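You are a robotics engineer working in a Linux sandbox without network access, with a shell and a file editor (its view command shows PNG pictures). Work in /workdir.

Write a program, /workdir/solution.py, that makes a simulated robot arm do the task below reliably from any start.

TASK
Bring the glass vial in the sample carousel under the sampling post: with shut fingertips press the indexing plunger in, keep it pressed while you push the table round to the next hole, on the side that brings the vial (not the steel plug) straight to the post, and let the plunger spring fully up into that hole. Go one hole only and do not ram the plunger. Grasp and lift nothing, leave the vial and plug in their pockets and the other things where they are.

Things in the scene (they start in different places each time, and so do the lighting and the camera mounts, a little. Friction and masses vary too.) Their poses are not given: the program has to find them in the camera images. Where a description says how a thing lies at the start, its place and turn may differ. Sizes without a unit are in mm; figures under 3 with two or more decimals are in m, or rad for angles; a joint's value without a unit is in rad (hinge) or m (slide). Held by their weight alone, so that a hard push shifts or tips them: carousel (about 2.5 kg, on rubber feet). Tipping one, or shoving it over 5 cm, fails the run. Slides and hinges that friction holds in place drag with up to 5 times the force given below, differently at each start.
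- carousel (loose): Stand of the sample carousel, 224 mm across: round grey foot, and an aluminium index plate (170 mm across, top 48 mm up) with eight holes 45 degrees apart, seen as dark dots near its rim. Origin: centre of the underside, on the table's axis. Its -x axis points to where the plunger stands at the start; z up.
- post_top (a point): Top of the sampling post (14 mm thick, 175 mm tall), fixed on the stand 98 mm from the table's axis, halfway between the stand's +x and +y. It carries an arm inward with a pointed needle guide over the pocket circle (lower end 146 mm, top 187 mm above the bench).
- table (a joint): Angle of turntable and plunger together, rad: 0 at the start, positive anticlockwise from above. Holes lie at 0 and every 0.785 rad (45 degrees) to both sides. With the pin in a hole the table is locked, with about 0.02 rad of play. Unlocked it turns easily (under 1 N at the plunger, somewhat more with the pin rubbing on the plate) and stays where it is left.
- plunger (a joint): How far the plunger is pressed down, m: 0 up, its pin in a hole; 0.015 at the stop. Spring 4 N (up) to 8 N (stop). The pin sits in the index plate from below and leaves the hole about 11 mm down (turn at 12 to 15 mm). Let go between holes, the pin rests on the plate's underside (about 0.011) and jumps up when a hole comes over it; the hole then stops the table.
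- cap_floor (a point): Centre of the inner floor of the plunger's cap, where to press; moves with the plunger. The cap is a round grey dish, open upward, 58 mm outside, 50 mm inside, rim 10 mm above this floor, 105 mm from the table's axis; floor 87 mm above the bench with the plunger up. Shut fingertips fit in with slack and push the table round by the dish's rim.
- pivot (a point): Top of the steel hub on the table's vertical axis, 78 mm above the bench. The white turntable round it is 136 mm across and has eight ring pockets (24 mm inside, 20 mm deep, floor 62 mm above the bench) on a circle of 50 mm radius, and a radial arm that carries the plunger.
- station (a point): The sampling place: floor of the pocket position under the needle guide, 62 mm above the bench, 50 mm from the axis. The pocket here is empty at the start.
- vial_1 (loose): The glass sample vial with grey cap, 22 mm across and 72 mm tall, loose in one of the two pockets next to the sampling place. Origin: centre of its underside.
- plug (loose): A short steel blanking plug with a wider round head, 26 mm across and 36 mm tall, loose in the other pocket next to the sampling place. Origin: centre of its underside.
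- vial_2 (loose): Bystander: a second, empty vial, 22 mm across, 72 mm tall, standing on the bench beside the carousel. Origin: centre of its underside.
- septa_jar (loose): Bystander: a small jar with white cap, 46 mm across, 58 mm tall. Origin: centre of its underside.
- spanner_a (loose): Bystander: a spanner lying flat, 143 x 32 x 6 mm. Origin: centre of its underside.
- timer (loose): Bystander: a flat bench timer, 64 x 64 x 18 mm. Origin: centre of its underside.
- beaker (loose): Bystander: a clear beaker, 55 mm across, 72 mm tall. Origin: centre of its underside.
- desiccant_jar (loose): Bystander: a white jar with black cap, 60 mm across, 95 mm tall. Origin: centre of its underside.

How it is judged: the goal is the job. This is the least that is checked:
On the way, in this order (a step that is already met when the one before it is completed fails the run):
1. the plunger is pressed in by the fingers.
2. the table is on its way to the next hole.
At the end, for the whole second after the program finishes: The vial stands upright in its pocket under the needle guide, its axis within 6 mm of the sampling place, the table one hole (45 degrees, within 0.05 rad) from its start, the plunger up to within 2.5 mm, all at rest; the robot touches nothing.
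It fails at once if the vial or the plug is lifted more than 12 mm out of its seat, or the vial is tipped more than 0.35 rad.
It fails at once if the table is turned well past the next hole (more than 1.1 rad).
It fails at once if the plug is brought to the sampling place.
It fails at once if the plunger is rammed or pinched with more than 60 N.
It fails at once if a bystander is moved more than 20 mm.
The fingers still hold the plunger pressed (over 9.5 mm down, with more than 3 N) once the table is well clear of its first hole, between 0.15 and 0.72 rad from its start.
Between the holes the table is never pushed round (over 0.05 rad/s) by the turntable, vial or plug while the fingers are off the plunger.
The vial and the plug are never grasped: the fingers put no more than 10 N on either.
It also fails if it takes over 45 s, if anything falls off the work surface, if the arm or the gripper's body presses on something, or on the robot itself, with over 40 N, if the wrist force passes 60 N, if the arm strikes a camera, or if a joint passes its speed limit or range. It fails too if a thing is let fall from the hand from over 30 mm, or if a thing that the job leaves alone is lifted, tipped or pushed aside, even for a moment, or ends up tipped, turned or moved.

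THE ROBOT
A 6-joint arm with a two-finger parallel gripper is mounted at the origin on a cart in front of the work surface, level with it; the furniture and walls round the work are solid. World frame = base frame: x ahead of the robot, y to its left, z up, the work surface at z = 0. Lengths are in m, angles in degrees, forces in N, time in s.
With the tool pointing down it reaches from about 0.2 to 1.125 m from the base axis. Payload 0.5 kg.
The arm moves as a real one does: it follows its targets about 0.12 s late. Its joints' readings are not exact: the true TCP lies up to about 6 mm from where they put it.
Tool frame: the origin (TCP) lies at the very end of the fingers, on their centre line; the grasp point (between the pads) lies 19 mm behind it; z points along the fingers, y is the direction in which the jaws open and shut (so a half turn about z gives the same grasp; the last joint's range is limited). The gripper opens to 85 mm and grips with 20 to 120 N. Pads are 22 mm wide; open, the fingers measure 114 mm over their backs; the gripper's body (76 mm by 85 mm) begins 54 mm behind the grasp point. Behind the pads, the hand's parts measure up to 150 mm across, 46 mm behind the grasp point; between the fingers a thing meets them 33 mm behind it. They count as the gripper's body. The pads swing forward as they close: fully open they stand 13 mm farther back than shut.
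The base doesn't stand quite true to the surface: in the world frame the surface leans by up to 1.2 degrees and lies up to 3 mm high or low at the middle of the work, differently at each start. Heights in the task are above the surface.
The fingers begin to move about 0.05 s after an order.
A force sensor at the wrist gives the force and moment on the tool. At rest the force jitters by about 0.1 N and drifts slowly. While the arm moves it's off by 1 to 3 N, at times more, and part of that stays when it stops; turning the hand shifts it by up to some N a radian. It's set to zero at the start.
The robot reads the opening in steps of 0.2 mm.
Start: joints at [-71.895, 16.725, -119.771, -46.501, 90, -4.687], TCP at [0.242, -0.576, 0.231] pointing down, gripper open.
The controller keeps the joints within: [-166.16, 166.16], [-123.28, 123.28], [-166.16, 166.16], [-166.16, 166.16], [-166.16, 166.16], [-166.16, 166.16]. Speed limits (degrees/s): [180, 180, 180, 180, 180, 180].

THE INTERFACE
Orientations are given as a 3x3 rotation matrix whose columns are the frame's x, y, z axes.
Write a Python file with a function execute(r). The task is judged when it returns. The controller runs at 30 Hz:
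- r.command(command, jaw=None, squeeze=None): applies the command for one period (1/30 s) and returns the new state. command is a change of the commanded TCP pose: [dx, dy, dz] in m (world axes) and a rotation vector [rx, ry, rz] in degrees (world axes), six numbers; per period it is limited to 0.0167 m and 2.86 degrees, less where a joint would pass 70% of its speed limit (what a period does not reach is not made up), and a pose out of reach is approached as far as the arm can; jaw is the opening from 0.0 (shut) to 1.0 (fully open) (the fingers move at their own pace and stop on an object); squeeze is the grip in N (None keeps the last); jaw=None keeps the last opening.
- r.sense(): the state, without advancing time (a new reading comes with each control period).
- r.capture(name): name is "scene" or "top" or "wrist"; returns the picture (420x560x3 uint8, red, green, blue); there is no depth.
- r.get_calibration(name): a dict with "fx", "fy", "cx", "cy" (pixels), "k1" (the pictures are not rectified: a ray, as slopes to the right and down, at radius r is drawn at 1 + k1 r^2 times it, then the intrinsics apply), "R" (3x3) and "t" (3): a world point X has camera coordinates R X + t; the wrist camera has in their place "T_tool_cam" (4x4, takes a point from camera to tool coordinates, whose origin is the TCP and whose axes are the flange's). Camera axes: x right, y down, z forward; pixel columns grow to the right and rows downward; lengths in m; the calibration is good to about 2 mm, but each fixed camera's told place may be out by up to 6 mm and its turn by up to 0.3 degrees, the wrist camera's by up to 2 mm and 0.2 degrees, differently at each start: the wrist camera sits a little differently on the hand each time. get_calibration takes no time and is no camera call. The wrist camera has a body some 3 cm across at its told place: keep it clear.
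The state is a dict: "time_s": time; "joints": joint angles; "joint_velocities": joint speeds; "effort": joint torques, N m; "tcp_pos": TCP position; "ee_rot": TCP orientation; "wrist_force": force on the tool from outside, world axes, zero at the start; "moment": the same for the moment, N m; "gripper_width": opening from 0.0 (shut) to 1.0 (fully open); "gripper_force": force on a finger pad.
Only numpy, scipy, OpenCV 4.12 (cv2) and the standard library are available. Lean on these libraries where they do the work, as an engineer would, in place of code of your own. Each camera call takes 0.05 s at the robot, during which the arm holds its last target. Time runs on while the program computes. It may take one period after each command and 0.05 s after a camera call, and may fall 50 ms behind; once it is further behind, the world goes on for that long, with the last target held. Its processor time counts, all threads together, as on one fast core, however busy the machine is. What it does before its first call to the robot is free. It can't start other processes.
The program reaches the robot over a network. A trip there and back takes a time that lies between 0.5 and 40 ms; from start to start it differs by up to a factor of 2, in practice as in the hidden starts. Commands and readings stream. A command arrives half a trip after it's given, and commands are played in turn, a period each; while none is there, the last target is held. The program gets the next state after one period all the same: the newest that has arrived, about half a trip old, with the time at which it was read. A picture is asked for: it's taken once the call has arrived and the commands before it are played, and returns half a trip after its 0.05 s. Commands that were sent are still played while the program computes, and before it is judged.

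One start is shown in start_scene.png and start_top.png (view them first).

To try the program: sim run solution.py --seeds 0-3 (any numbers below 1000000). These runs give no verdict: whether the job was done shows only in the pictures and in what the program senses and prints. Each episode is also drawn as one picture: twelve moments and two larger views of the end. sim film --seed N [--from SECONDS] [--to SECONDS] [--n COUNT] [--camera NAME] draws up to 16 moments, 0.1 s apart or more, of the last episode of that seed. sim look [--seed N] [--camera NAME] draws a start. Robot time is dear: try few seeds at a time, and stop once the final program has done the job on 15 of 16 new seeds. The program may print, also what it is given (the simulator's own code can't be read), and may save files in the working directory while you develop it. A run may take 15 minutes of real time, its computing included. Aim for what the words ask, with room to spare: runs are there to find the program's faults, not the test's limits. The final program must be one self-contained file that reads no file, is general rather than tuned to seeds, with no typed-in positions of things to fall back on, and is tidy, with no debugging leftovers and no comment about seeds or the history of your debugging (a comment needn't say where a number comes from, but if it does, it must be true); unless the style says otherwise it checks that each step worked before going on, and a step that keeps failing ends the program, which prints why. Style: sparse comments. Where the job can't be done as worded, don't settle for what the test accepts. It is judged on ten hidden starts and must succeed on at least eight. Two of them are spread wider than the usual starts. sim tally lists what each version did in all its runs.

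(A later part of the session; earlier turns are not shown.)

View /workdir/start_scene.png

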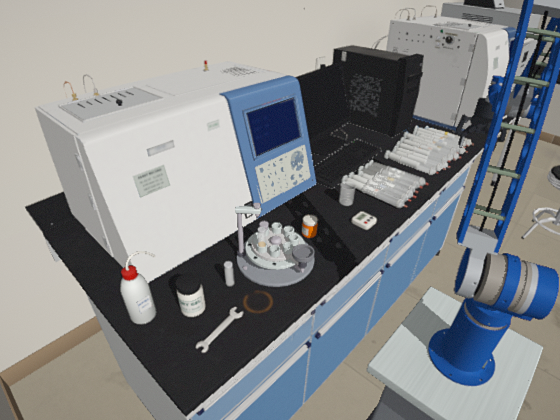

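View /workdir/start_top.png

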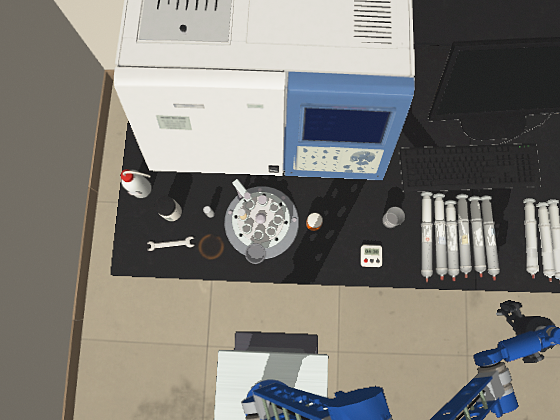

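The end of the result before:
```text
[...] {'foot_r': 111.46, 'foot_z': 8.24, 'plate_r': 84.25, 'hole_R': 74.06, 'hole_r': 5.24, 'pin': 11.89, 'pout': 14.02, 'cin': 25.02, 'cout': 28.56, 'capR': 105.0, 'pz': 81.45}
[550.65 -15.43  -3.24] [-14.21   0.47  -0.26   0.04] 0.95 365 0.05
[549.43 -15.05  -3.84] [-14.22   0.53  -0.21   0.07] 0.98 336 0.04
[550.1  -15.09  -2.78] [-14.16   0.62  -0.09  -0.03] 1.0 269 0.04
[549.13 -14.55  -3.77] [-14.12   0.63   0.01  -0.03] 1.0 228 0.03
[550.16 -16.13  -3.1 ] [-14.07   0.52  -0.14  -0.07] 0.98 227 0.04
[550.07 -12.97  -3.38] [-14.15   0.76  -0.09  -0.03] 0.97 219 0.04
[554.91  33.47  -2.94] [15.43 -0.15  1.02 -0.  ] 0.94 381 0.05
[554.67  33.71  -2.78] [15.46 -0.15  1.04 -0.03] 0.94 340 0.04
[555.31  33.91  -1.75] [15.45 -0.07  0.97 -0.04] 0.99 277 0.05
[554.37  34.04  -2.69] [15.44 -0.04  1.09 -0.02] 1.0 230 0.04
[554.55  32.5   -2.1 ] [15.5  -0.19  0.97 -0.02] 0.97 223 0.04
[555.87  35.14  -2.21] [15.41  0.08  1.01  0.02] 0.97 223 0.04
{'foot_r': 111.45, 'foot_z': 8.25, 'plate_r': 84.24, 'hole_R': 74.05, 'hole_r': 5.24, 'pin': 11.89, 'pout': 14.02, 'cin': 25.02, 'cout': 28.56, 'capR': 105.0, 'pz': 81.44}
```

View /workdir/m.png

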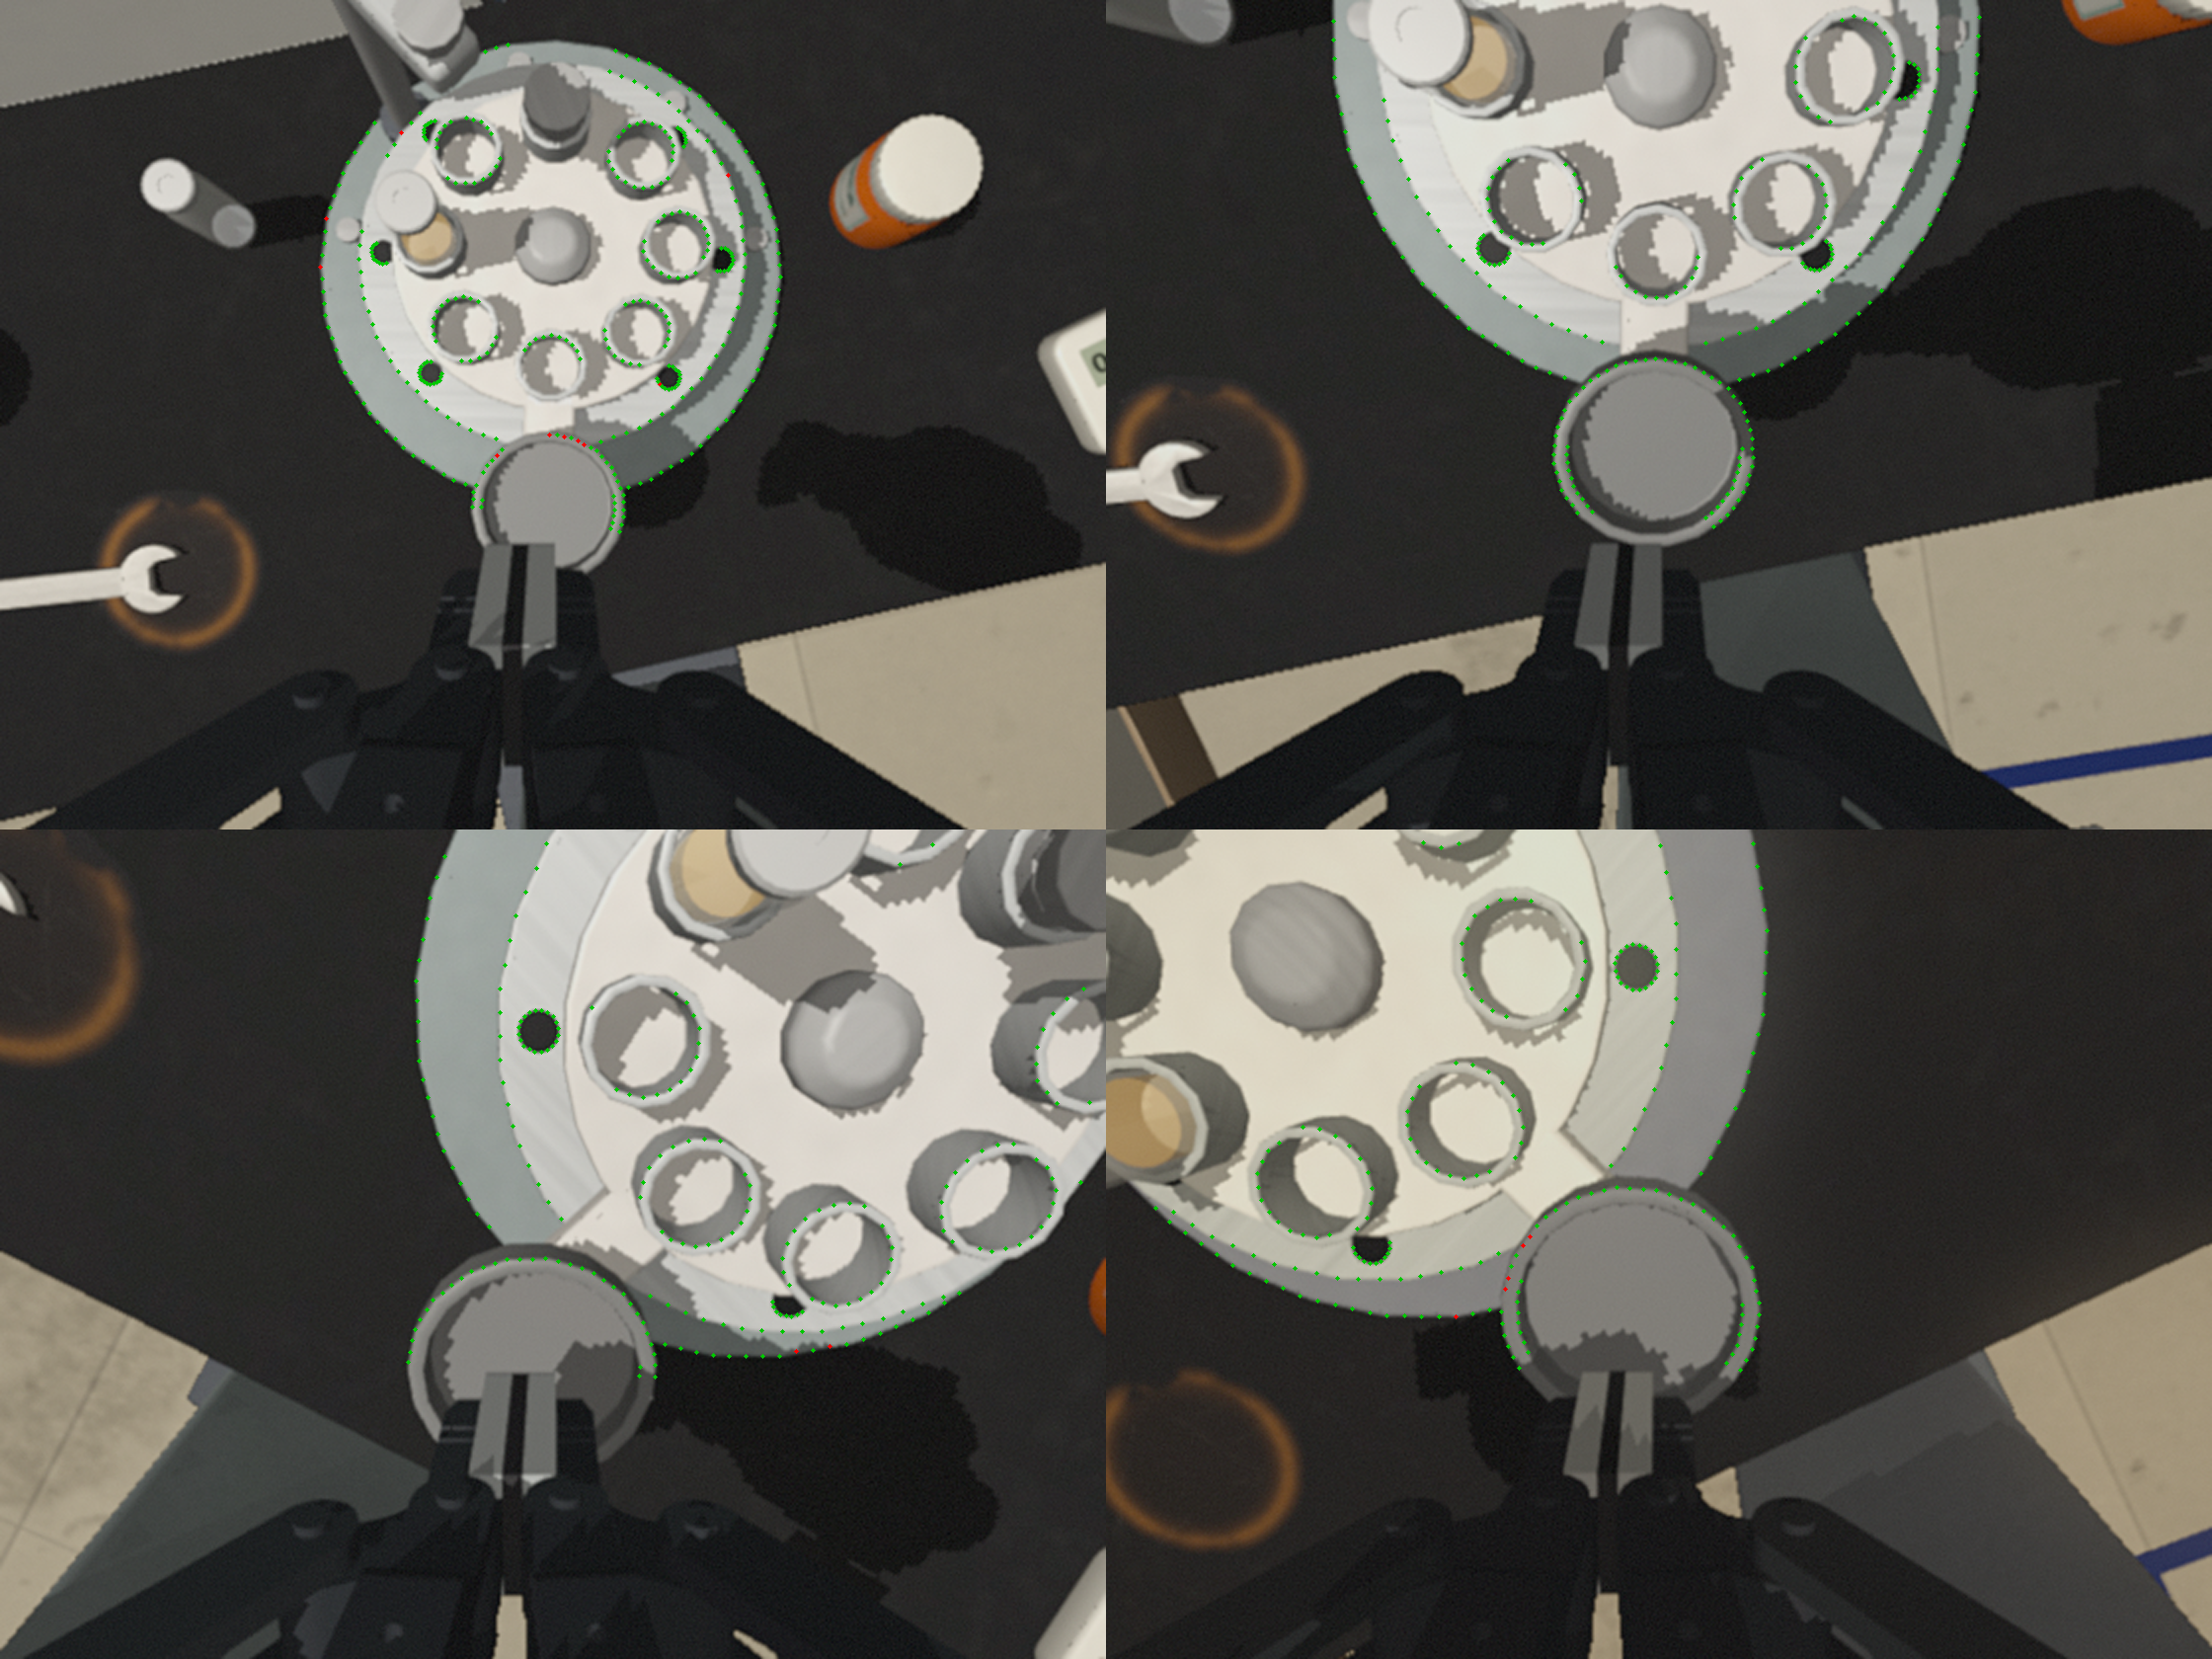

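```bash
cd /workdir; cat > solution.py <<'E'
"""Index the sample carousel by one hole so that the glass vial stands under the sampling post."""
from dataclasses import dataclass, replace

import cv2
import numpy as np
from scipy.ndimage import gaussian_filter1d
from scipy.optimize import least_squares
from scipy.spatial.transform import Rotation

DT = 1 / 30
PITCH = np.pi / 4

# Carousel geometry in the stand's frame (m); radii are those of the visible edges.
FOOT_R, FOOT_Z = 0.1115, 0.0082
PLATE_R, PLATE_Z = 0.0843, 0.048
HOLE_CIRCLE, HOLE_R = 0.074, 0.0052
TABLE_R, TABLE_Z = 0.068, 0.062
POCKET_CIRCLE, POCKET_IN, POCKET_OUT, POCKET_Z = 0.050, 0.0119, 0.014, 0.0815
CAP_CIRCLE, CAP_IN, CAP_OUT, CAP_FLOOR_Z, CAP_RIM_Z = 0.105, 0.025, 0.0286, 0.087, 0.097
VIAL_R, VIAL_Z = 0.011, 0.134
PLUG_R, PLUG_Z = 0.013, 0.098
LOADED_POCKETS = (0, 2)
STAND, TABLE, CAP = 0, 1, 2

PRESS_DEPTH = 0.0133
HOVER_Z = 0.125
MAX_PRESS_FORCE = 15.0
MAX_SIDE_FORCE = 14.0
MIN_SUPPORT = 0.6
LAST_START_TIME = 36.0


class StepFailed(Exception):
    pass


def polar(radius, angle, z):
    return np.stack(np.broadcast_arrays(radius * np.cos(angle), radius * np.sin(angle), z), -1)


@dataclass(frozen=True)
class Carousel:
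    """Stand pose in the world, table angle and plunger depth."""
    x: float
    y: float
    z: float = 0.0
    yaw: float = 0.0
    lean_x: float = 0.0
    lean_y: float = 0.0
    angle: float = 0.0
    depth: float = 0.0

    @property
    def origin(self):
        return np.array([self.x, self.y, self.z])

    @property
    def axes(self):
        lean = Rotation.from_rotvec([self.lean_x, self.lean_y, 0])
        return (lean * Rotation.from_rotvec([0, 0, self.yaw])).as_matrix()

    def to_world(self, points):
        return points @ self.axes.T + self.origin

    def to_stand(self, points):
        return (points - self.origin) @ self.axes

    def over_cap(self, z):
        return self.to_world(polar(CAP_CIRCLE, np.pi + self.angle, z))


class View:
    """A picture with its camera model; state is the arm's, for the wrist camera."""

    def __init__(self, image, calibration, state=None):
        self.image = image.astype(np.float32)
        self.gray = cv2.cvtColor(self.image, cv2.COLOR_RGB2GRAY)
        self.cal = calibration
        if state is None:
            self.R, self.t = np.asarray(calibration["R"]), np.asarray(calibration["t"])
        else:
            self.mount = np.asarray(calibration["T_tool_cam"])
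            tool = np.eye(4)
            tool[:3, :3], tool[:3, 3] = state["ee_rot"], state["tcp_pos"]
            world_to_cam = np.linalg.inv(tool @ self.mount)
            self.R, self.t = world_to_cam[:3, :3], world_to_cam[:3, 3]
        self.eye = -self.R.T @ self.t

    def project(self, points):
        c = self.cal
        cam = points @ self.R.T + self.t
        ray = cam[..., :2] / cam[..., 2:]
        ray = ray * (1 + c["k1"] * (ray ** 2).sum(-1, keepdims=True))
        return ray * [c["fx"], c["fy"]] + [c["cx"], c["cy"]]

    def sample(self, points, colour=False):
        pixels = self.project(points).astype(np.float32)
        return cv2.remap(self.image if colour else self.gray, pixels, None, cv2.INTER_LINEAR,
                         borderMode=cv2.BORDER_REPLICATE)

    def shows(self, points):
        """Which points lie inside the wrist picture and clear of the shut fingers."""
        pixels = self.project(points)
        inside = ((pixels > 6) & (pixels < np.array(self.gray.shape[::-1]) - 7)).all(1)
        ray = (points @ self.R.T + self.t) @ self.mount[:3, :3].T
        x, y, _ = (self.mount[:3, 3] - ray * self.mount[2, 3] / ray[:, 2:]).T
        fingers = (x < 0.014) & (abs(y) < 0.012 + 1.5 * (0.014 - x))
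        return inside & ~fingers & (x > -0.02)


def find_carousel(view, middle, half_span):
    """Rough pose, from the bright round foot and the cap that overhangs it."""
    step = 0.003
    xs, ys = (np.arange(m - h, m + h, step) for m, h in zip(middle, half_span))
    grid = np.stack(np.broadcast_arrays(xs[:, None], ys, FOOT_Z), -1)
    gx, gy = np.gradient(cv2.GaussianBlur(np.log(view.sample(grid) + 20), (0, 0), 1))
    strength = np.hypot(gx, gy) + 0.05
    kx, ky = np.mgrid[-42:43, -42:43] * step
    radius = np.hypot(kx, ky) + 1e-9
    ring = np.exp(-0.5 * ((radius - FOOT_R) / step) ** 2)
    ring /= ring.sum() * radius
    foot = -sum(cv2.filter2D(g / strength, -1, ring * k, borderType=cv2.BORDER_CONSTANT)
                for g, k in ((gx, kx), (gy, ky)))
    i, j = np.unravel_index(foot.argmax(), foot.shape)
    if foot[i, j] < 0.35:
        raise StepFailed("no carousel in the picture")

    yaws = np.arctan2(ys[j], xs[i]) + np.radians(np.arange(-90, 91))
    caps = (polar(-CAP_CIRCLE, yaws, CAP_RIM_Z) + [xs[i], ys[j], 0])[:, None]
    around = np.radians(np.arange(0, 360, 10))
    inner, outer = (np.log(view.sample(caps + polar(CAP_OUT + d, around, 0)) + 20) for d in (-0.005, 0.005))
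    cap = np.clip(inner - outer, 0, 0.6).mean(1)
    return Carousel(xs[i], ys[j], yaw=yaws[cap.argmax()])


def edge_model():
    """Sample points on the carousel's circular edges.

    sign: +1 if the picture brightens outward. wall: the edge counts only where the outer (+1)
    or inner (-1) wall under it faces the camera.
    """
    circles = [(STAND, 0, 0, FOOT_R, FOOT_Z, -1, 0, 120),
               (STAND, 0, 0, PLATE_R, PLATE_Z, -1, 0, 90),
               (CAP, CAP_CIRCLE, np.pi, CAP_OUT, CAP_RIM_Z, -1, 0, 64),
               (CAP, CAP_CIRCLE, np.pi, CAP_IN, CAP_RIM_Z, 1, -1, 64)]
    for k in range(8):
        circles.append((STAND, HOLE_CIRCLE, k * PITCH, HOLE_R, PLATE_Z, 1, 0, 20))
        if k not in LOADED_POCKETS:
            circles.append((TABLE, POCKET_CIRCLE, k * PITCH, POCKET_IN, POCKET_Z, 1, -1, 24))
            circles.append((TABLE, POCKET_CIRCLE, k * PITCH, POCKET_OUT, POCKET_Z, -1, 1, 24))
    rows = [(*c[:-1], 2 * np.pi * i / c[-1]) for c in circles for i in range(c[-1])]
    return np.rec.fromarrays(np.array(rows).T, names="part,offset,bearing,radius,z,sign,wall,phase")


EDGES = edge_model()


def edge_geometry(edges, pose):
    """Circle centres, edge points and outward normals in the stand's frame."""
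    centres = polar(edges.offset, edges.bearing + (edges.part != STAND) * pose.angle,
                    edges.z - (edges.part == CAP) * pose.depth)
    normals = polar(1, edges.phase, 0)
    return centres, centres + edges.radius[:, None] * normals, normals


def visible_edges(view, pose):
    _, points, normals = edge_geometry(EDGES, pose)
    sight = pose.to_stand(view.eye) - points
    sight /= sight[:, 2:]
    seen = view.shows(pose.to_world(points))
    seen &= (EDGES.wall == 0) | (EDGES.wall * (normals * sight).sum(1) > 0.06)

    # Upright cylinders that hide edges: offset, bearing, radius, bottom, top.
    plunger = np.pi + pose.angle
    solids = [(0, 0, PLATE_R, PLATE_Z - 0.001, PLATE_Z),
              (0, 0, TABLE_R, TABLE_Z - 0.007, TABLE_Z),
              (0.072, plunger, 0.013, TABLE_Z - 0.007, TABLE_Z),
              (CAP_CIRCLE, plunger, CAP_OUT, CAP_FLOOR_Z - 0.004 - pose.depth, CAP_RIM_Z - pose.depth),
              (0.098, PITCH, 0.012, FOOT_Z, 0.187),
              (0.075, PITCH, 0.014, 0.170, 0.187),
              (POCKET_CIRCLE, PITCH, 0.012, 0.146, 0.187)]
    solids += [(POCKET_CIRCLE, k * PITCH + pose.angle, POCKET_OUT, TABLE_Z,
                VIAL_Z if k in LOADED_POCKETS else POCKET_Z) for k in range(8)]
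    for offset, bearing, radius, bottom, top in solids:
        for z in np.linspace(bottom, top, 2 + int((top - bottom) / 0.02)):
            crossing = points + sight * (z - points[:, 2:])
            hit = np.linalg.norm(crossing - polar(offset, bearing, z), axis=1) < radius + 0.001
            seen &= ~(hit & (points[:, 2] < min(z, top - 0.002)))
    return EDGES[seen]


def match_edges(view, edges, pose, reach):
    """World position of the best picture edge within reach of each sample, and whether there is one."""
    step = 0.0002
    _, points, normals = edge_geometry(edges, pose)
    shifts = np.arange(-reach - 4 * step, reach + 4.5 * step, step)
    profiles = view.sample(pose.to_world(points[:, None] + shifts[:, None] * normals[:, None]))
    slope = gaussian_filter1d(profiles, 2, axis=1, order=1) * edges.sign[:, None]
    before, here, after, shifts = slope[:, :-2], slope[:, 1:-1], slope[:, 2:], shifts[1:-1]
    peaks = (here >= before) & (here > after) & (here > 0.8) & (abs(shifts) <= reach)
    merit = np.sqrt(np.where(peaks, here, 0)) * np.exp(-0.5 * (shifts / reach) ** 2)
    refined = shifts + 0.5 * step * (before - after) / np.minimum(before - 2 * here + after, -1e-6)
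    best = refined[np.arange(len(edges)), merit.argmax(1)]
    return pose.to_world(points + best[:, None] * normals), peaks.any(1)


def edge_errors(view, edges, pose, matches):
    centres, _, _ = edge_geometry(edges, pose)
    eye = pose.to_stand(view.eye)
    rays = pose.to_stand(matches) - eye
    on_plane = eye + rays * (centres[:, 2:] - eye[2]) / rays[:, 2:]
    return np.linalg.norm(on_plane - centres, axis=1) - edges.radius


def fit_carousel(view, guess):
    """Refined pose, and the share of edge samples that agree with it on the worst part."""
    spread = np.array([0.01, 0.01, 0.005, 0.05, 0.012, 0.012, 0.05, 0.005])
    prior = np.array(list(vars(guess).values()))
    change, pose = np.zeros(len(prior)), guess
    for reach in (0.005, 0.003, 0.002, 0.0012, 0.001):
        expected = visible_edges(view, pose)
        if np.bincount(expected.part.astype(int), minlength=3).min() < 15:
            return guess, 0.0
        matches, found = match_edges(view, expected, pose, reach)
        edges, matches = expected[found], matches[found]

        def cost(x):
            e = edge_errors(view, edges, Carousel(*(prior + x * spread)), matches) / max(0.0003, reach / 5)
            return np.r_[np.sign(e) * np.sqrt(np.log1p(e * e)), x]

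        change = least_squares(cost, change, method="lm", xtol=1e-4, ftol=1e-4).x
        pose = Carousel(*(prior + change * spread))
    agreeing = edges[abs(edge_errors(view, edges, pose, matches)) < 0.0007]
    return pose, min((agreeing.part == p).sum() / (expected.part == p).sum() for p in (STAND, TABLE, CAP))


def best_fit(view, guesses):
    best, best_support = None, 0.0
    for guess in guesses:
        pose, support = fit_carousel(view, guess)
        if support > best_support:
            best, best_support = pose, support
        if support > 0.8:
            break
    return best if best_support >= MIN_SUPPORT else None


def outline_score(view, pose, pocket, radius, z):
    """How well the picture shows a level disc of this size and height over the pocket."""
    play = np.mgrid[-4:5, -4:5, 0:1].reshape(3, -1).T * 0.0005
    centres = (polar(POCKET_CIRCLE, pocket * PITCH + pose.angle, z) + play)[:, None]
    around = np.radians(np.arange(0, 360, 6))
    inner, outer = (view.sample(pose.to_world(centres + polar(radius + d, around, 0)), colour=True)
                    for d in (-0.0009, 0.0009))
    flat = abs(inner - np.median(inner, axis=1, keepdims=True)).max(-1) < 25
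    return (flat * np.minimum(abs(inner - outer).max(-1) / 15, 1)).mean(1).max()


def tint_score(view, pose, pocket):
    """How strongly the pocket's content is coloured, against the white turntable."""
    white = view.sample(pose.to_world(polar(0.026, np.arange(32)[None] * np.pi / 16, TABLE_Z)), colour=True)
    heights = np.linspace(TABLE_Z + 0.008, PLUG_Z, 8)
    axis = polar(POCKET_CIRCLE, pocket * PITCH + pose.angle, heights)[:, None]
    colours = view.sample(pose.to_world(axis + polar(0.005, np.arange(8) * PITCH, 0)), colour=True)
    colours = (colours + 10) / (np.median(white[0], axis=0) + 10)
    return np.percentile(1 - colours.min(-1) / colours.max(-1), 75)


def turn_direction(view, pose):
    """+1 or -1, the way that brings the vial to the post; 0 if the picture leaves doubt."""
    tall = [outline_score(view, pose, k, VIAL_R, VIAL_Z) - outline_score(view, pose, k, PLUG_R, PLUG_Z)
            for k in LOADED_POCKETS]
    tint = [tint_score(view, pose, k) for k in LOADED_POCKETS]
    evidence = (tall[0] - tall[1]) + 2 * (tint[0] - tint[1])
    return int(np.sign(evidence)) if abs(evidence) > 0.3 else 0


def pointing_down(yaw, tilt=0.0):
    return Rotation.from_euler("ZYX", [yaw, -tilt, np.pi])


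class Arm:
    """Smooth moves with shut fingers, each relative to where the arm stands."""

    def __init__(self, robot):
        self.robot = robot
        self.state = robot.sense()
        self.force_zero = np.zeros(3)

    @property
    def position(self):
        return np.array(self.state["tcp_pos"])

    @property
    def force(self):
        return np.asarray(self.state["wrist_force"]) - self.force_zero

    def step(self, shift=(0, 0, 0), turn=(0, 0, 0)):
        self.state = self.robot.command(np.r_[shift, turn], jaw=0.0)

    def wait(self, seconds):
        """Hold still; returns the mean force over the last periods."""
        forces = []
        for _ in range(round(seconds / DT)):
            self.step()
            forces.append(self.force)
        return np.mean(forces[-4:], axis=0)

    def zero_force(self):
        self.force_zero = self.force_zero + self.wait(0.2)

    def overloaded(self):
        return self.force[2] > MAX_PRESS_FORCE or np.hypot(*self.force[:2]) > MAX_SIDE_FORCE

    def follow(self, path, seconds, turn=np.zeros(3), stop=None):
        """Run along path(0..1) and settle; returns False if stop() cut the move short."""
        eased = 0.5 - 0.5 * np.cos(np.linspace(0, np.pi, int(max(seconds, 0.3) / DT) + 2))
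        sent = []
        for a, b in zip(eased, eased[1:]):
            sent.append(path(b) - path(a))
            self.step(sent[-1], turn * (b - a))
            if stop is not None and stop():
                # The arm lags: take back the commands that it has not yet carried out.
                for _ in range(2):
                    self.step(-np.sum(sent[-5:], axis=0) / 2)
                self.wait(0.35)
                return False
        self.wait(0.35)
        return True

    def move(self, goal, speed, orientation=None, stop=None):
        shift, turn = goal - self.position, np.zeros(3)
        if orientation is not None:
            turn = (orientation * Rotation.from_matrix(self.state["ee_rot"]).inv()).as_rotvec(degrees=True)
        seconds = max(np.linalg.norm(shift) / speed, np.linalg.norm(turn) / 35)
        return self.follow(lambda s: s * shift, seconds, turn, stop)

    def look(self):
        image = self.robot.capture("wrist")
        self.step()
        return View(image, self.robot.get_calibration("wrist"), self.state)


def measure(arm, guesses):
    for _ in range(2):
        pose = best_fit(arm.look(), guesses)
        if pose is not None:
            return pose
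    raise StepFailed("the wrist picture does not match the carousel")


def survey(arm):
    """Find the carousel and the way to turn it."""
    top = View(arm.robot.capture("top"), arm.robot.get_calibration("top"))
    rough = find_carousel(top, middle=(0.6, 0.0), half_span=(0.45, 0.7))
    for height, swing in ((0.23, 0.0), (0.21, 0.5), (0.21, -0.5)):
        arm.move(rough.over_cap(height), 0.22, pointing_down(rough.yaw + swing, np.radians(18)))
        view = arm.look()
        near = find_carousel(view, middle=(rough.x, rough.y), half_span=(0.16, 0.16))
        pose = best_fit(view, [replace(near, yaw=yaw + d) for d in (0, 0.06, -0.06)
                               for yaw in (rough.yaw, near.yaw)])
        direction = 0 if pose is None else turn_direction(view, pose)
        if direction:
            return pose, direction
    raise StepFailed("could not make out the carousel and tell the vial from the plug")


def hover(arm, pose, orientation=None):
    """Stand over the middle of the cap and measure from there."""
    for _ in range(3):
        arm.move(pose.over_cap(HOVER_Z), 0.08, orientation)
        pose = measure(arm, [pose])
        if np.linalg.norm((pose.over_cap(HOVER_Z) - arm.position)[:2]) < 0.003:
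            return pose
    raise StepFailed("the fingers do not come to stand over the cap")


def press(arm, pose):
    """Press the plunger to turning depth; returns the new pose, or None if that did not work."""
    if arm.state["gripper_width"] > 0.05:
        raise StepFailed("the fingers do not shut")
    arm.zero_force()
    # Stops short of the full depth, since the fingertips' height is known only to a few mm.
    if not arm.move(pose.over_cap(CAP_FLOOR_Z + 0.004 - pose.depth), 0.035, stop=lambda: arm.force[2] > 6):
        return None
    if not arm.move(pose.over_cap(CAP_FLOOR_Z + 0.004 - PRESS_DEPTH), 0.012, stop=arm.overloaded):
        return None
    depth = max(pose.depth, PRESS_DEPTH - 0.004)
    for _ in range(5):
        pose = measure(arm, [replace(pose, depth=depth + d) for d in (0, -0.005, 0.004)])
        if abs(PRESS_DEPTH - pose.depth) < 0.0007:
            return pose if arm.wait(0.15)[2] > 3 else None
        goal = arm.position - pose.axes[:, 2] * (PRESS_DEPTH - pose.depth)
        if not arm.move(goal, 0.006, stop=arm.overloaded):
            return None
        depth = PRESS_DEPTH
    return None


def push_round(arm, pose, sweep):
    """Carry the fingertips round the table's axis, trimming the plunger's depth on the way."""
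    start = pose.to_stand(arm.position)
    radius, bearing = np.hypot(*start[:2]), np.arctan2(start[1], start[0])
    sink = np.clip(PRESS_DEPTH - pose.depth, -0.002, 0.002)

    def path(s):
        return pose.to_world(polar(radius, bearing + s * sweep, start[2] - s * sink))

    return arm.follow(path, abs(sweep) / 0.25, stop=arm.overloaded)


def turn(arm, pose, target):
    """Turn the pressed table to the target angle; returns the last pose and whether it got there."""
    gain = 1.0
    for _ in range(14):
        error = target - pose.angle
        if abs(error) < 0.003:
            return pose, True
        if arm.state["time_s"] > LAST_START_TIME + 3:
            break
        # Long pushes end short of the hole, so that it is met from one side.
        reach = min(abs(error) - 0.02, 0.28) if abs(error) > 0.06 else gain * abs(error)
        sweep = np.sign(error) * reach
        before = pose.angle
        free = push_round(arm, pose, sweep)
        shares = np.linspace(1, 0, 2 + int(reach / 0.04))
        pose = measure(arm, [replace(pose, angle=before + s * sweep) for s in shares])
        if not free or pose.depth < 0.0113:
            break
        # Fingertips that slide in the dish must cross its slack before the rim pushes.
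        sliding = (pose.angle - before) / sweep < 0.25
        gain = min(gain + 1, 1 + 0.012 / max(abs(target - pose.angle), 0.003)) if sliding else 1.0
    return pose, False


def release(arm, pose):
    """Let the plunger up gently, leave the cap and measure the result."""
    up = pose.axes[:, 2]
    arm.move(arm.position + 0.016 * up, 0.015)
    arm.move(arm.position + (HOVER_Z - pose.to_stand(arm.position)[2]) * up, 0.06)
    return measure(arm, [replace(pose, depth=d) for d in (0, 0.011, 0.005)])


def index_table(arm):
    pose, direction = survey(arm)
    pose = hover(arm, pose, pointing_down(pose.yaw))
    hole = direction * PITCH
    aims = [hole, hole + 0.008, hole - 0.008]
    for _ in range(4):
        pressed, arrived = press(arm, pose), False
        if pressed is None:
            trouble = "the plunger could not be pressed in"
        else:
            pose, arrived = turn(arm, pressed, aims[0])
            trouble = "the pin did not enter the hole" if arrived else "the table did not turn to the hole"
        pose = release(arm, pose)
        if abs(pose.angle - hole) < 0.03 and pose.depth < 0.002:
            return pose
        if arrived:
            aims.append(aims.pop(0))
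        if arm.state["time_s"] > LAST_START_TIME:
            break
        print(f"Trying again: {trouble}.")
        pose = hover(arm, pose)
    raise StepFailed(trouble)


def execute(r):
    arm = Arm(r)
    try:
        pose = index_table(arm)
        print(f"Done: table at {pose.angle:+.3f} rad, plunger {pose.depth * 1000:.1f} mm down.")
    except StepFailed as reason:
        print(f"Stopped: {reason}.")
    arm.move(arm.position + [0, 0, 0.04], 0.08)
E
cat > wrap.py <<'E'

import pickle as _pk, time as _tm
_exec=execute; _fit=fit_carousel; _td=turn_direction; _fc=find_carousel
_D={'log':[],'views':[]}
class _R:
    def __init__(s,r): s.r=r
    def __getattr__(s,n): return getattr(s.r,n)
    def command(s,c,**k):
        st=s.r.command(c,**k); _D['log'].append((np.array(c),st)); return st
    def capture(s,n):
        im=s.r.capture(n); _D['views'].append((n,im,s.r.get_calibration(n),s.r.sense())); return im
def fit_carousel(v,g):
    p,s=_fit(v,g); st=_D['log'][-1][1]
    rel=(p.to_stand(st['tcp_pos'])-polar(CAP_CIRCLE,np.pi+p.angle,CAP_FLOOR_Z-p.depth))*1e3
    print(f"t{st['time_s']:5.1f} sup{s:.2f} xyz {p.x*1e3:.1f} {p.y*1e3:.1f} {p.z*1e3:.1f} yaw {np.degrees(p.yaw):.2f} lean {np.degrees(p.lean_x):.2f} {np.degrees(p.lean_y):.2f} ang {p.angle:.4f} dep {p.depth*1e3:.2f} rel {rel.round(1)} F {st['wrist_force'].round(1)}")
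    return p,s
def turn_direction(v,p):
    print('id',[[round(float(x),2) for x in (outline_score(v,p,k,VIAL_R,VIAL_Z),outline_score(v,p,k,PLUG_R,PLUG_Z),tint_score(v,p,k))] for k in LOADED_POCKETS]); return _td(v,p)
def execute(r):
    try: _exec(_R(r))
    finally: _pk.dump(_D,open('/workdir/d/r_%d.pkl'%(_tm.time()*1000),'wb'))
E
cat > t5.py <<'E'
from solution import *
import pickle,glob
for f in sorted(glob.glob('d/p1*')):
    d=pickle.load(open(f,'rb')); rough=find_carousel(View(*d['top']),(0.6,0),(0.45,0.7)); print(rough)
    v=View(*d['w'][0]); near=find_carousel(v,(rough.x,rough.y),(.16,.16)); print(near)
    p,s=fit_carousel(v,near); print(p,s)
    print([[round(float(x),2) for x in (outline_score(v,p,k,VIAL_R,VIAL_Z),outline_score(v,p,k,PLUG_R,PLUG_Z),tint_score(v,p,k))] for k in LOADED_POCKETS],turn_direction(v,p))
    for w in d['w'][1:]:
        p,s=fit_carousel(View(*w),p); print(round(p.angle,4),round(p.depth*1e3,2),round(s,2))
E
python3 t5.py
```

```text
Carousel(x=np.float64(0.5580000000000003), y=np.float64(-0.009999999999999343), z=0.0, yaw=np.float64(-0.2273587389989768), lean_x=0.0, lean_y=0.0, angle=0.0, depth=0.0)
Carousel(x=np.float64(0.5510000000000004), y=np.float64(-0.013999999999999208), z=0.0, yaw=np.float64(-0.26974897811098375), lean_x=0.0, lean_y=0.0, angle=0.0, depth=0.0)
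Carousel(x=np.float64(0.5507055112322634), y=np.float64(-0.015443769913295505), z=np.float64(-0.003360647728529766), yaw=np.float64(-0.24804327965170425), lean_x=np.float64(0.008158284861510207), lean_y=np.float64(-0.004889949067011904), angle=np.float64(0.00030860496630508155), depth=np.float64(-0.0011150507392987002)) 0.7727272727272727
[[0.13, 0.74, 0.02], [0.81, 0.38, 0.23]] -1
0.0006 -1.86 0.88
-0.0005 0.07 1.0
-0.0005 0.03 1.0
-0.0009 -0.13 0.96
-0.001 0.22 0.97
Carousel(x=np.float64(0.5520000000000003), y=np.float64(0.044000000000000705), z=0.0, yaw=np.float64(0.2889814775263425), lean_x=0.0, lean_y=0.0, angle=0.0, depth=0.0)
Carousel(x=np.float64(0.5510000000000004), y=np.float64(0.031000000000000832), z=0.0, yaw=np.float64(0.24818831114932563), lean_x=0.0, lean_y=0.0, angle=0.0, depth=0.0)
Carousel(x=np.float64(0.5549316068238713), y=np.float64(0.03347910842196988), z=np.float64(-0.0029792761232385794), yaw=np.float64(0.2691042774053173), lean_x=np.float64(-0.0025441600574825744), lean_y=np.float64(0.017367298439658962), angle=np.float64(-8.864577677799017e-05), depth=np.float64(-0.0003454301426716089)) 0.7
[[0.11, 0.97, 0.03], [0.91, 0.49, 0.24]] -1
-0.0004 -0.06 0.68
-0.0006 -0.05 0.99
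-0.0002 -0.14 1.0
0.0001 0.03 0.98
-0.0002 0.01 0.93
```

```bash
cd /workdir; cat solution.py wrap.py > dev.py; sim run dev.py --seeds 4-5
```

```text
seed 4: ran (10.21 s, 1.02 s of it while the program computed)
  peaks (forces smoothed over 0.04 s; joint_speed as a share of its limit): {'wrist_N': 0.72, 'joint_speed': 0.31}
  printed:
    t  3.7 sup0.51 xyz 531.1 83.2 -1.0 yaw -1.28 lean -0.36 0.61 ang -0.0008 dep -0.41 rel [ -8.6   5.2 143.5] F [ 0.6 -0.  -0. ]
    t  3.7 sup0.51 xyz 531.1 83.2 -1.0 yaw -1.28 lean -0.36 0.61 ang -0.0008 dep -0.39 rel [ -8.6   5.2 143.5] F [ 0.6 -0.  -0. ]
    t  3.7 sup0.51 xyz 531.1 83.2 -1.0 yaw -1.28 lean -0.36 0.61 ang -0.0009 dep -0.39 rel [ -8.6   5.2 143.5] F [ 0.6 -0.  -0. ]
    t  3.7 sup0.51 xyz 531.1 83.2 -1.0 yaw -1.28 lean -0.36 0.61 ang -0.0009 dep -0.40 rel [ -8.6   5.2 143.5] F [ 0.6 -0.  -0. ]
    t  3.7 sup0.51 xyz 531.1 83.2 -1.0 yaw -1.28 lean -0.36 0.61 ang -0.0008 dep -0.38 rel [ -8.6   5.2 143.5] F [ 0.6 -0.  -0. ]
    t  3.7 sup0.51 xyz 531.1 83.2 -1.0 yaw -1.28 lean -0.36 0.61 ang -0.0009 dep -0.38 rel [ -8.6   5.2 143.5] F [ 0.6 -0.  -0. ]
    t  5.2 sup0.45 xyz 530.6 82.8 -1.4 yaw -1.37 lean -0.44 0.63 ang 0.0006 dep -1.15 rel [ -7.    7.  122.9] F [ 0.9  0.  -0.2]
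    t  5.2 sup0.45 xyz 530.6 82.8 -1.4 yaw -1.37 lean -0.44 0.63 ang 0.0005 dep -1.16 rel [ -7.    7.  122.9] F [ 0.9  0.  -0.2]
    t  5.2 sup0.45 xyz 530.6 82.8 -1.4 yaw -1.37 lean -0.44 0.63 ang 0.0005 dep -1.16 rel [ -7.    7.  122.9] F [ 0.9  0.  -0.2]
    t  5.2 sup0.45 xyz 530.6 82.8 -1.4 yaw -1.37 lean -0.44 0.63 ang 0.0005 dep -1.18 rel [ -7.    7.  122.8] F [ 0.9  0.  -0.2]
    t  5.2 sup0.45 xyz 530.6 82.8 -1.4 yaw -1.37 lean -0.44 0.63 ang 0.0005 dep -1.15 rel [ -7.    7.  122.9] F [ 0.9  0.  -0.2]
    t  5.2 sup0.45 xyz 530.6 82.8 -1.4 yaw -1.37 lean -0.44 0.63 ang 0.0006 dep -1.16 rel [ -7.    7.  122.8] F [ 0.9  0.  -0.2]
    t  7.7 sup0.59 xyz 531.4 83.9 -0.2 yaw -1.27 lean -0.29 0.57 ang -0.0015 dep -1.01 rel [ -9.8   4.8 119.8] F [ 0.2  0.3 -0. ]
    t  7.7 sup0.59 xyz 531.4 83.9 -0.2 yaw -1.26 lean -0.29 0.57 ang -0.0015 dep -1.00 rel [ -9.8   4.8 119.8] F [ 0.2  0.3 -0. ]
    t  7.7 sup0.59 xyz 531.4 83.9 -0.2 yaw -1.27 lean -0.29 0.57 ang -0.0015 dep -1.00 rel [ -9.8   4.8 119.8] F [ 0.2  0.3 -0. ]
    t  7.7 sup0.59 xyz 531.4 83.9 -0.2 yaw -1.26 lean -0.29 0.57 ang -0.0016 dep -1.00 rel [ -9.8   4.8 119.8] F [ 0.2  0.3 -0. ]
    t  7.7 sup0.59 xyz 531.4 83.9 -0.2 yaw -1.27 lean -0.29 0.57 ang -0.0015 dep -1.00 rel [ -9.8   4.8 119.8] F [ 0.2  0.3 -0. ]
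    t  7.7 sup0.59 xyz 531.4 83.9 -0.2 yaw -1.27 lean -0.29 0.57 ang -0.0015 dep -1.01 rel [ -9.8   4.8 119.8] F [ 0.2  0.3 -0. ]
    Stopped: could not make out the carousel and tell the vial from the plug.
seed 5: ran (19.72 s, 0.31 s of it while the program computed)
  peaks (forces smoothed over 0.04 s; joint_speed as a share of its limit): {'wrist_N': 7.77, 'joint_speed': 0.26}
  printed:
    t  3.5 sup0.73 xyz 531.3 33.9 -3.2 yaw -7.51 lean 0.73 -0.14 ang -0.0004 dep -0.89 rel [ -3.4   1.  146.4] F [-0.6 -0.6 -0.1]
    t  3.5 sup0.73 xyz 531.3 33.9 -3.2 yaw -7.51 lean 0.73 -0.14 ang -0.0004 dep -0.89 rel [ -3.4   1.  146.4] F [-0.6 -0.6 -0.1]
    t  3.5 sup0.73 xyz 531.3 33.9 -3.1 yaw -7.50 lean 0.73 -0.14 ang -0.0004 dep -0.88 rel [ -3.4   1.  146.4] F [-0.6 -0.6 -0.1]
    t  3.5 sup0.73 xyz 531.3 33.9 -3.1 yaw -7.51 lean 0.73 -0.14 ang -0.0004 dep -0.89 rel [ -3.4   1.  146.4] F [-0.6 -0.6 -0.1]
    t  3.5 sup0.73 xyz 531.3 33.9 -3.2 yaw -7.51 lean 0.73 -0.14 ang -0.0003 dep -0.90 rel [ -3.4   1.  146.4] F [-0.6 -0.6 -0.1]
    t  3.5 sup0.73 xyz 531.3 33.9 -3.1 yaw -7.51 lean 0.73 -0.14 ang -0.0003 dep -0.90 rel [ -3.4   1.  146.4] F [-0.6 -0.6 -0.1]
    id [[0.65, 0.42, 0.4], [0.5, 1.0, 0.07]]
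    t  5.6 sup0.99 xyz 530.4 34.4 -3.5 yaw -7.45 lean 0.86 0.14 ang -0.0004 dep -0.05 rel [ 0.5 -0.1 37.9] F [-0.  -0.3  0. ]
    t  8.7 sup1.00 xyz 530.3 34.5 -3.5 yaw -7.48 lean 0.89 0.13 ang -0.0052 dep 10.89 rel [0.2 0.1 1.8] F [-1.8 -1.8  6.4]
    t  9.5 sup1.00 xyz 530.3 34.5 -3.5 yaw -7.49 lean 0.88 0.14 ang -0.0051 dep 13.22 rel [0.2 0.1 1.7] F [-2.1 -1.8  7.2]
    t 11.2 sup1.00 xyz 530.2 34.6 -3.3 yaw -7.56 lean 1.01 0.10 ang 0.2201 dep 12.82 rel [ 0.9 -1.2  1.7] F [-0.8  1.4  6.9]
    t 12.8 sup0.96 xyz 530.1 34.7 -3.3 yaw -7.50 lean 1.10 0.10 ang 0.4754 dep 13.90 rel [ 0.3 -2.8  1.7] F [-0.5  1.4  7. ]
    t 14.4 sup0.96 xyz 530.0 34.7 -3.3 yaw -7.49 lean 1.14 0.11 ang 0.7403 dep 13.65 rel [ 1.6 -3.6  1.7] F [-1.7  0.7  7.4]
    t 15.1 sup0.92 xyz 530.0 34.7 -3.4 yaw -7.48 lean 1.15 0.14 ang 0.7832 dep 13.23 rel [ 1.9 -3.7  1.7] F [-2.   0.7  7. ]
    t 17.5 sup0.93 xyz 530.1 34.6 -3.5 yaw -7.55 lean 1.19 0.17 ang 0.8015 dep -0.14 rel [ 3.8 -6.9 39.4] F [-0.1 -0.2 -0.3]
    Done: table at +0.801 rad, plunger -0.1 mm down.
seed 4 drawn, picture: /workdir/pics/film_6_4.png
seed 5 drawn, picture: /workdir/pics/film_6_5.png
2 run
```

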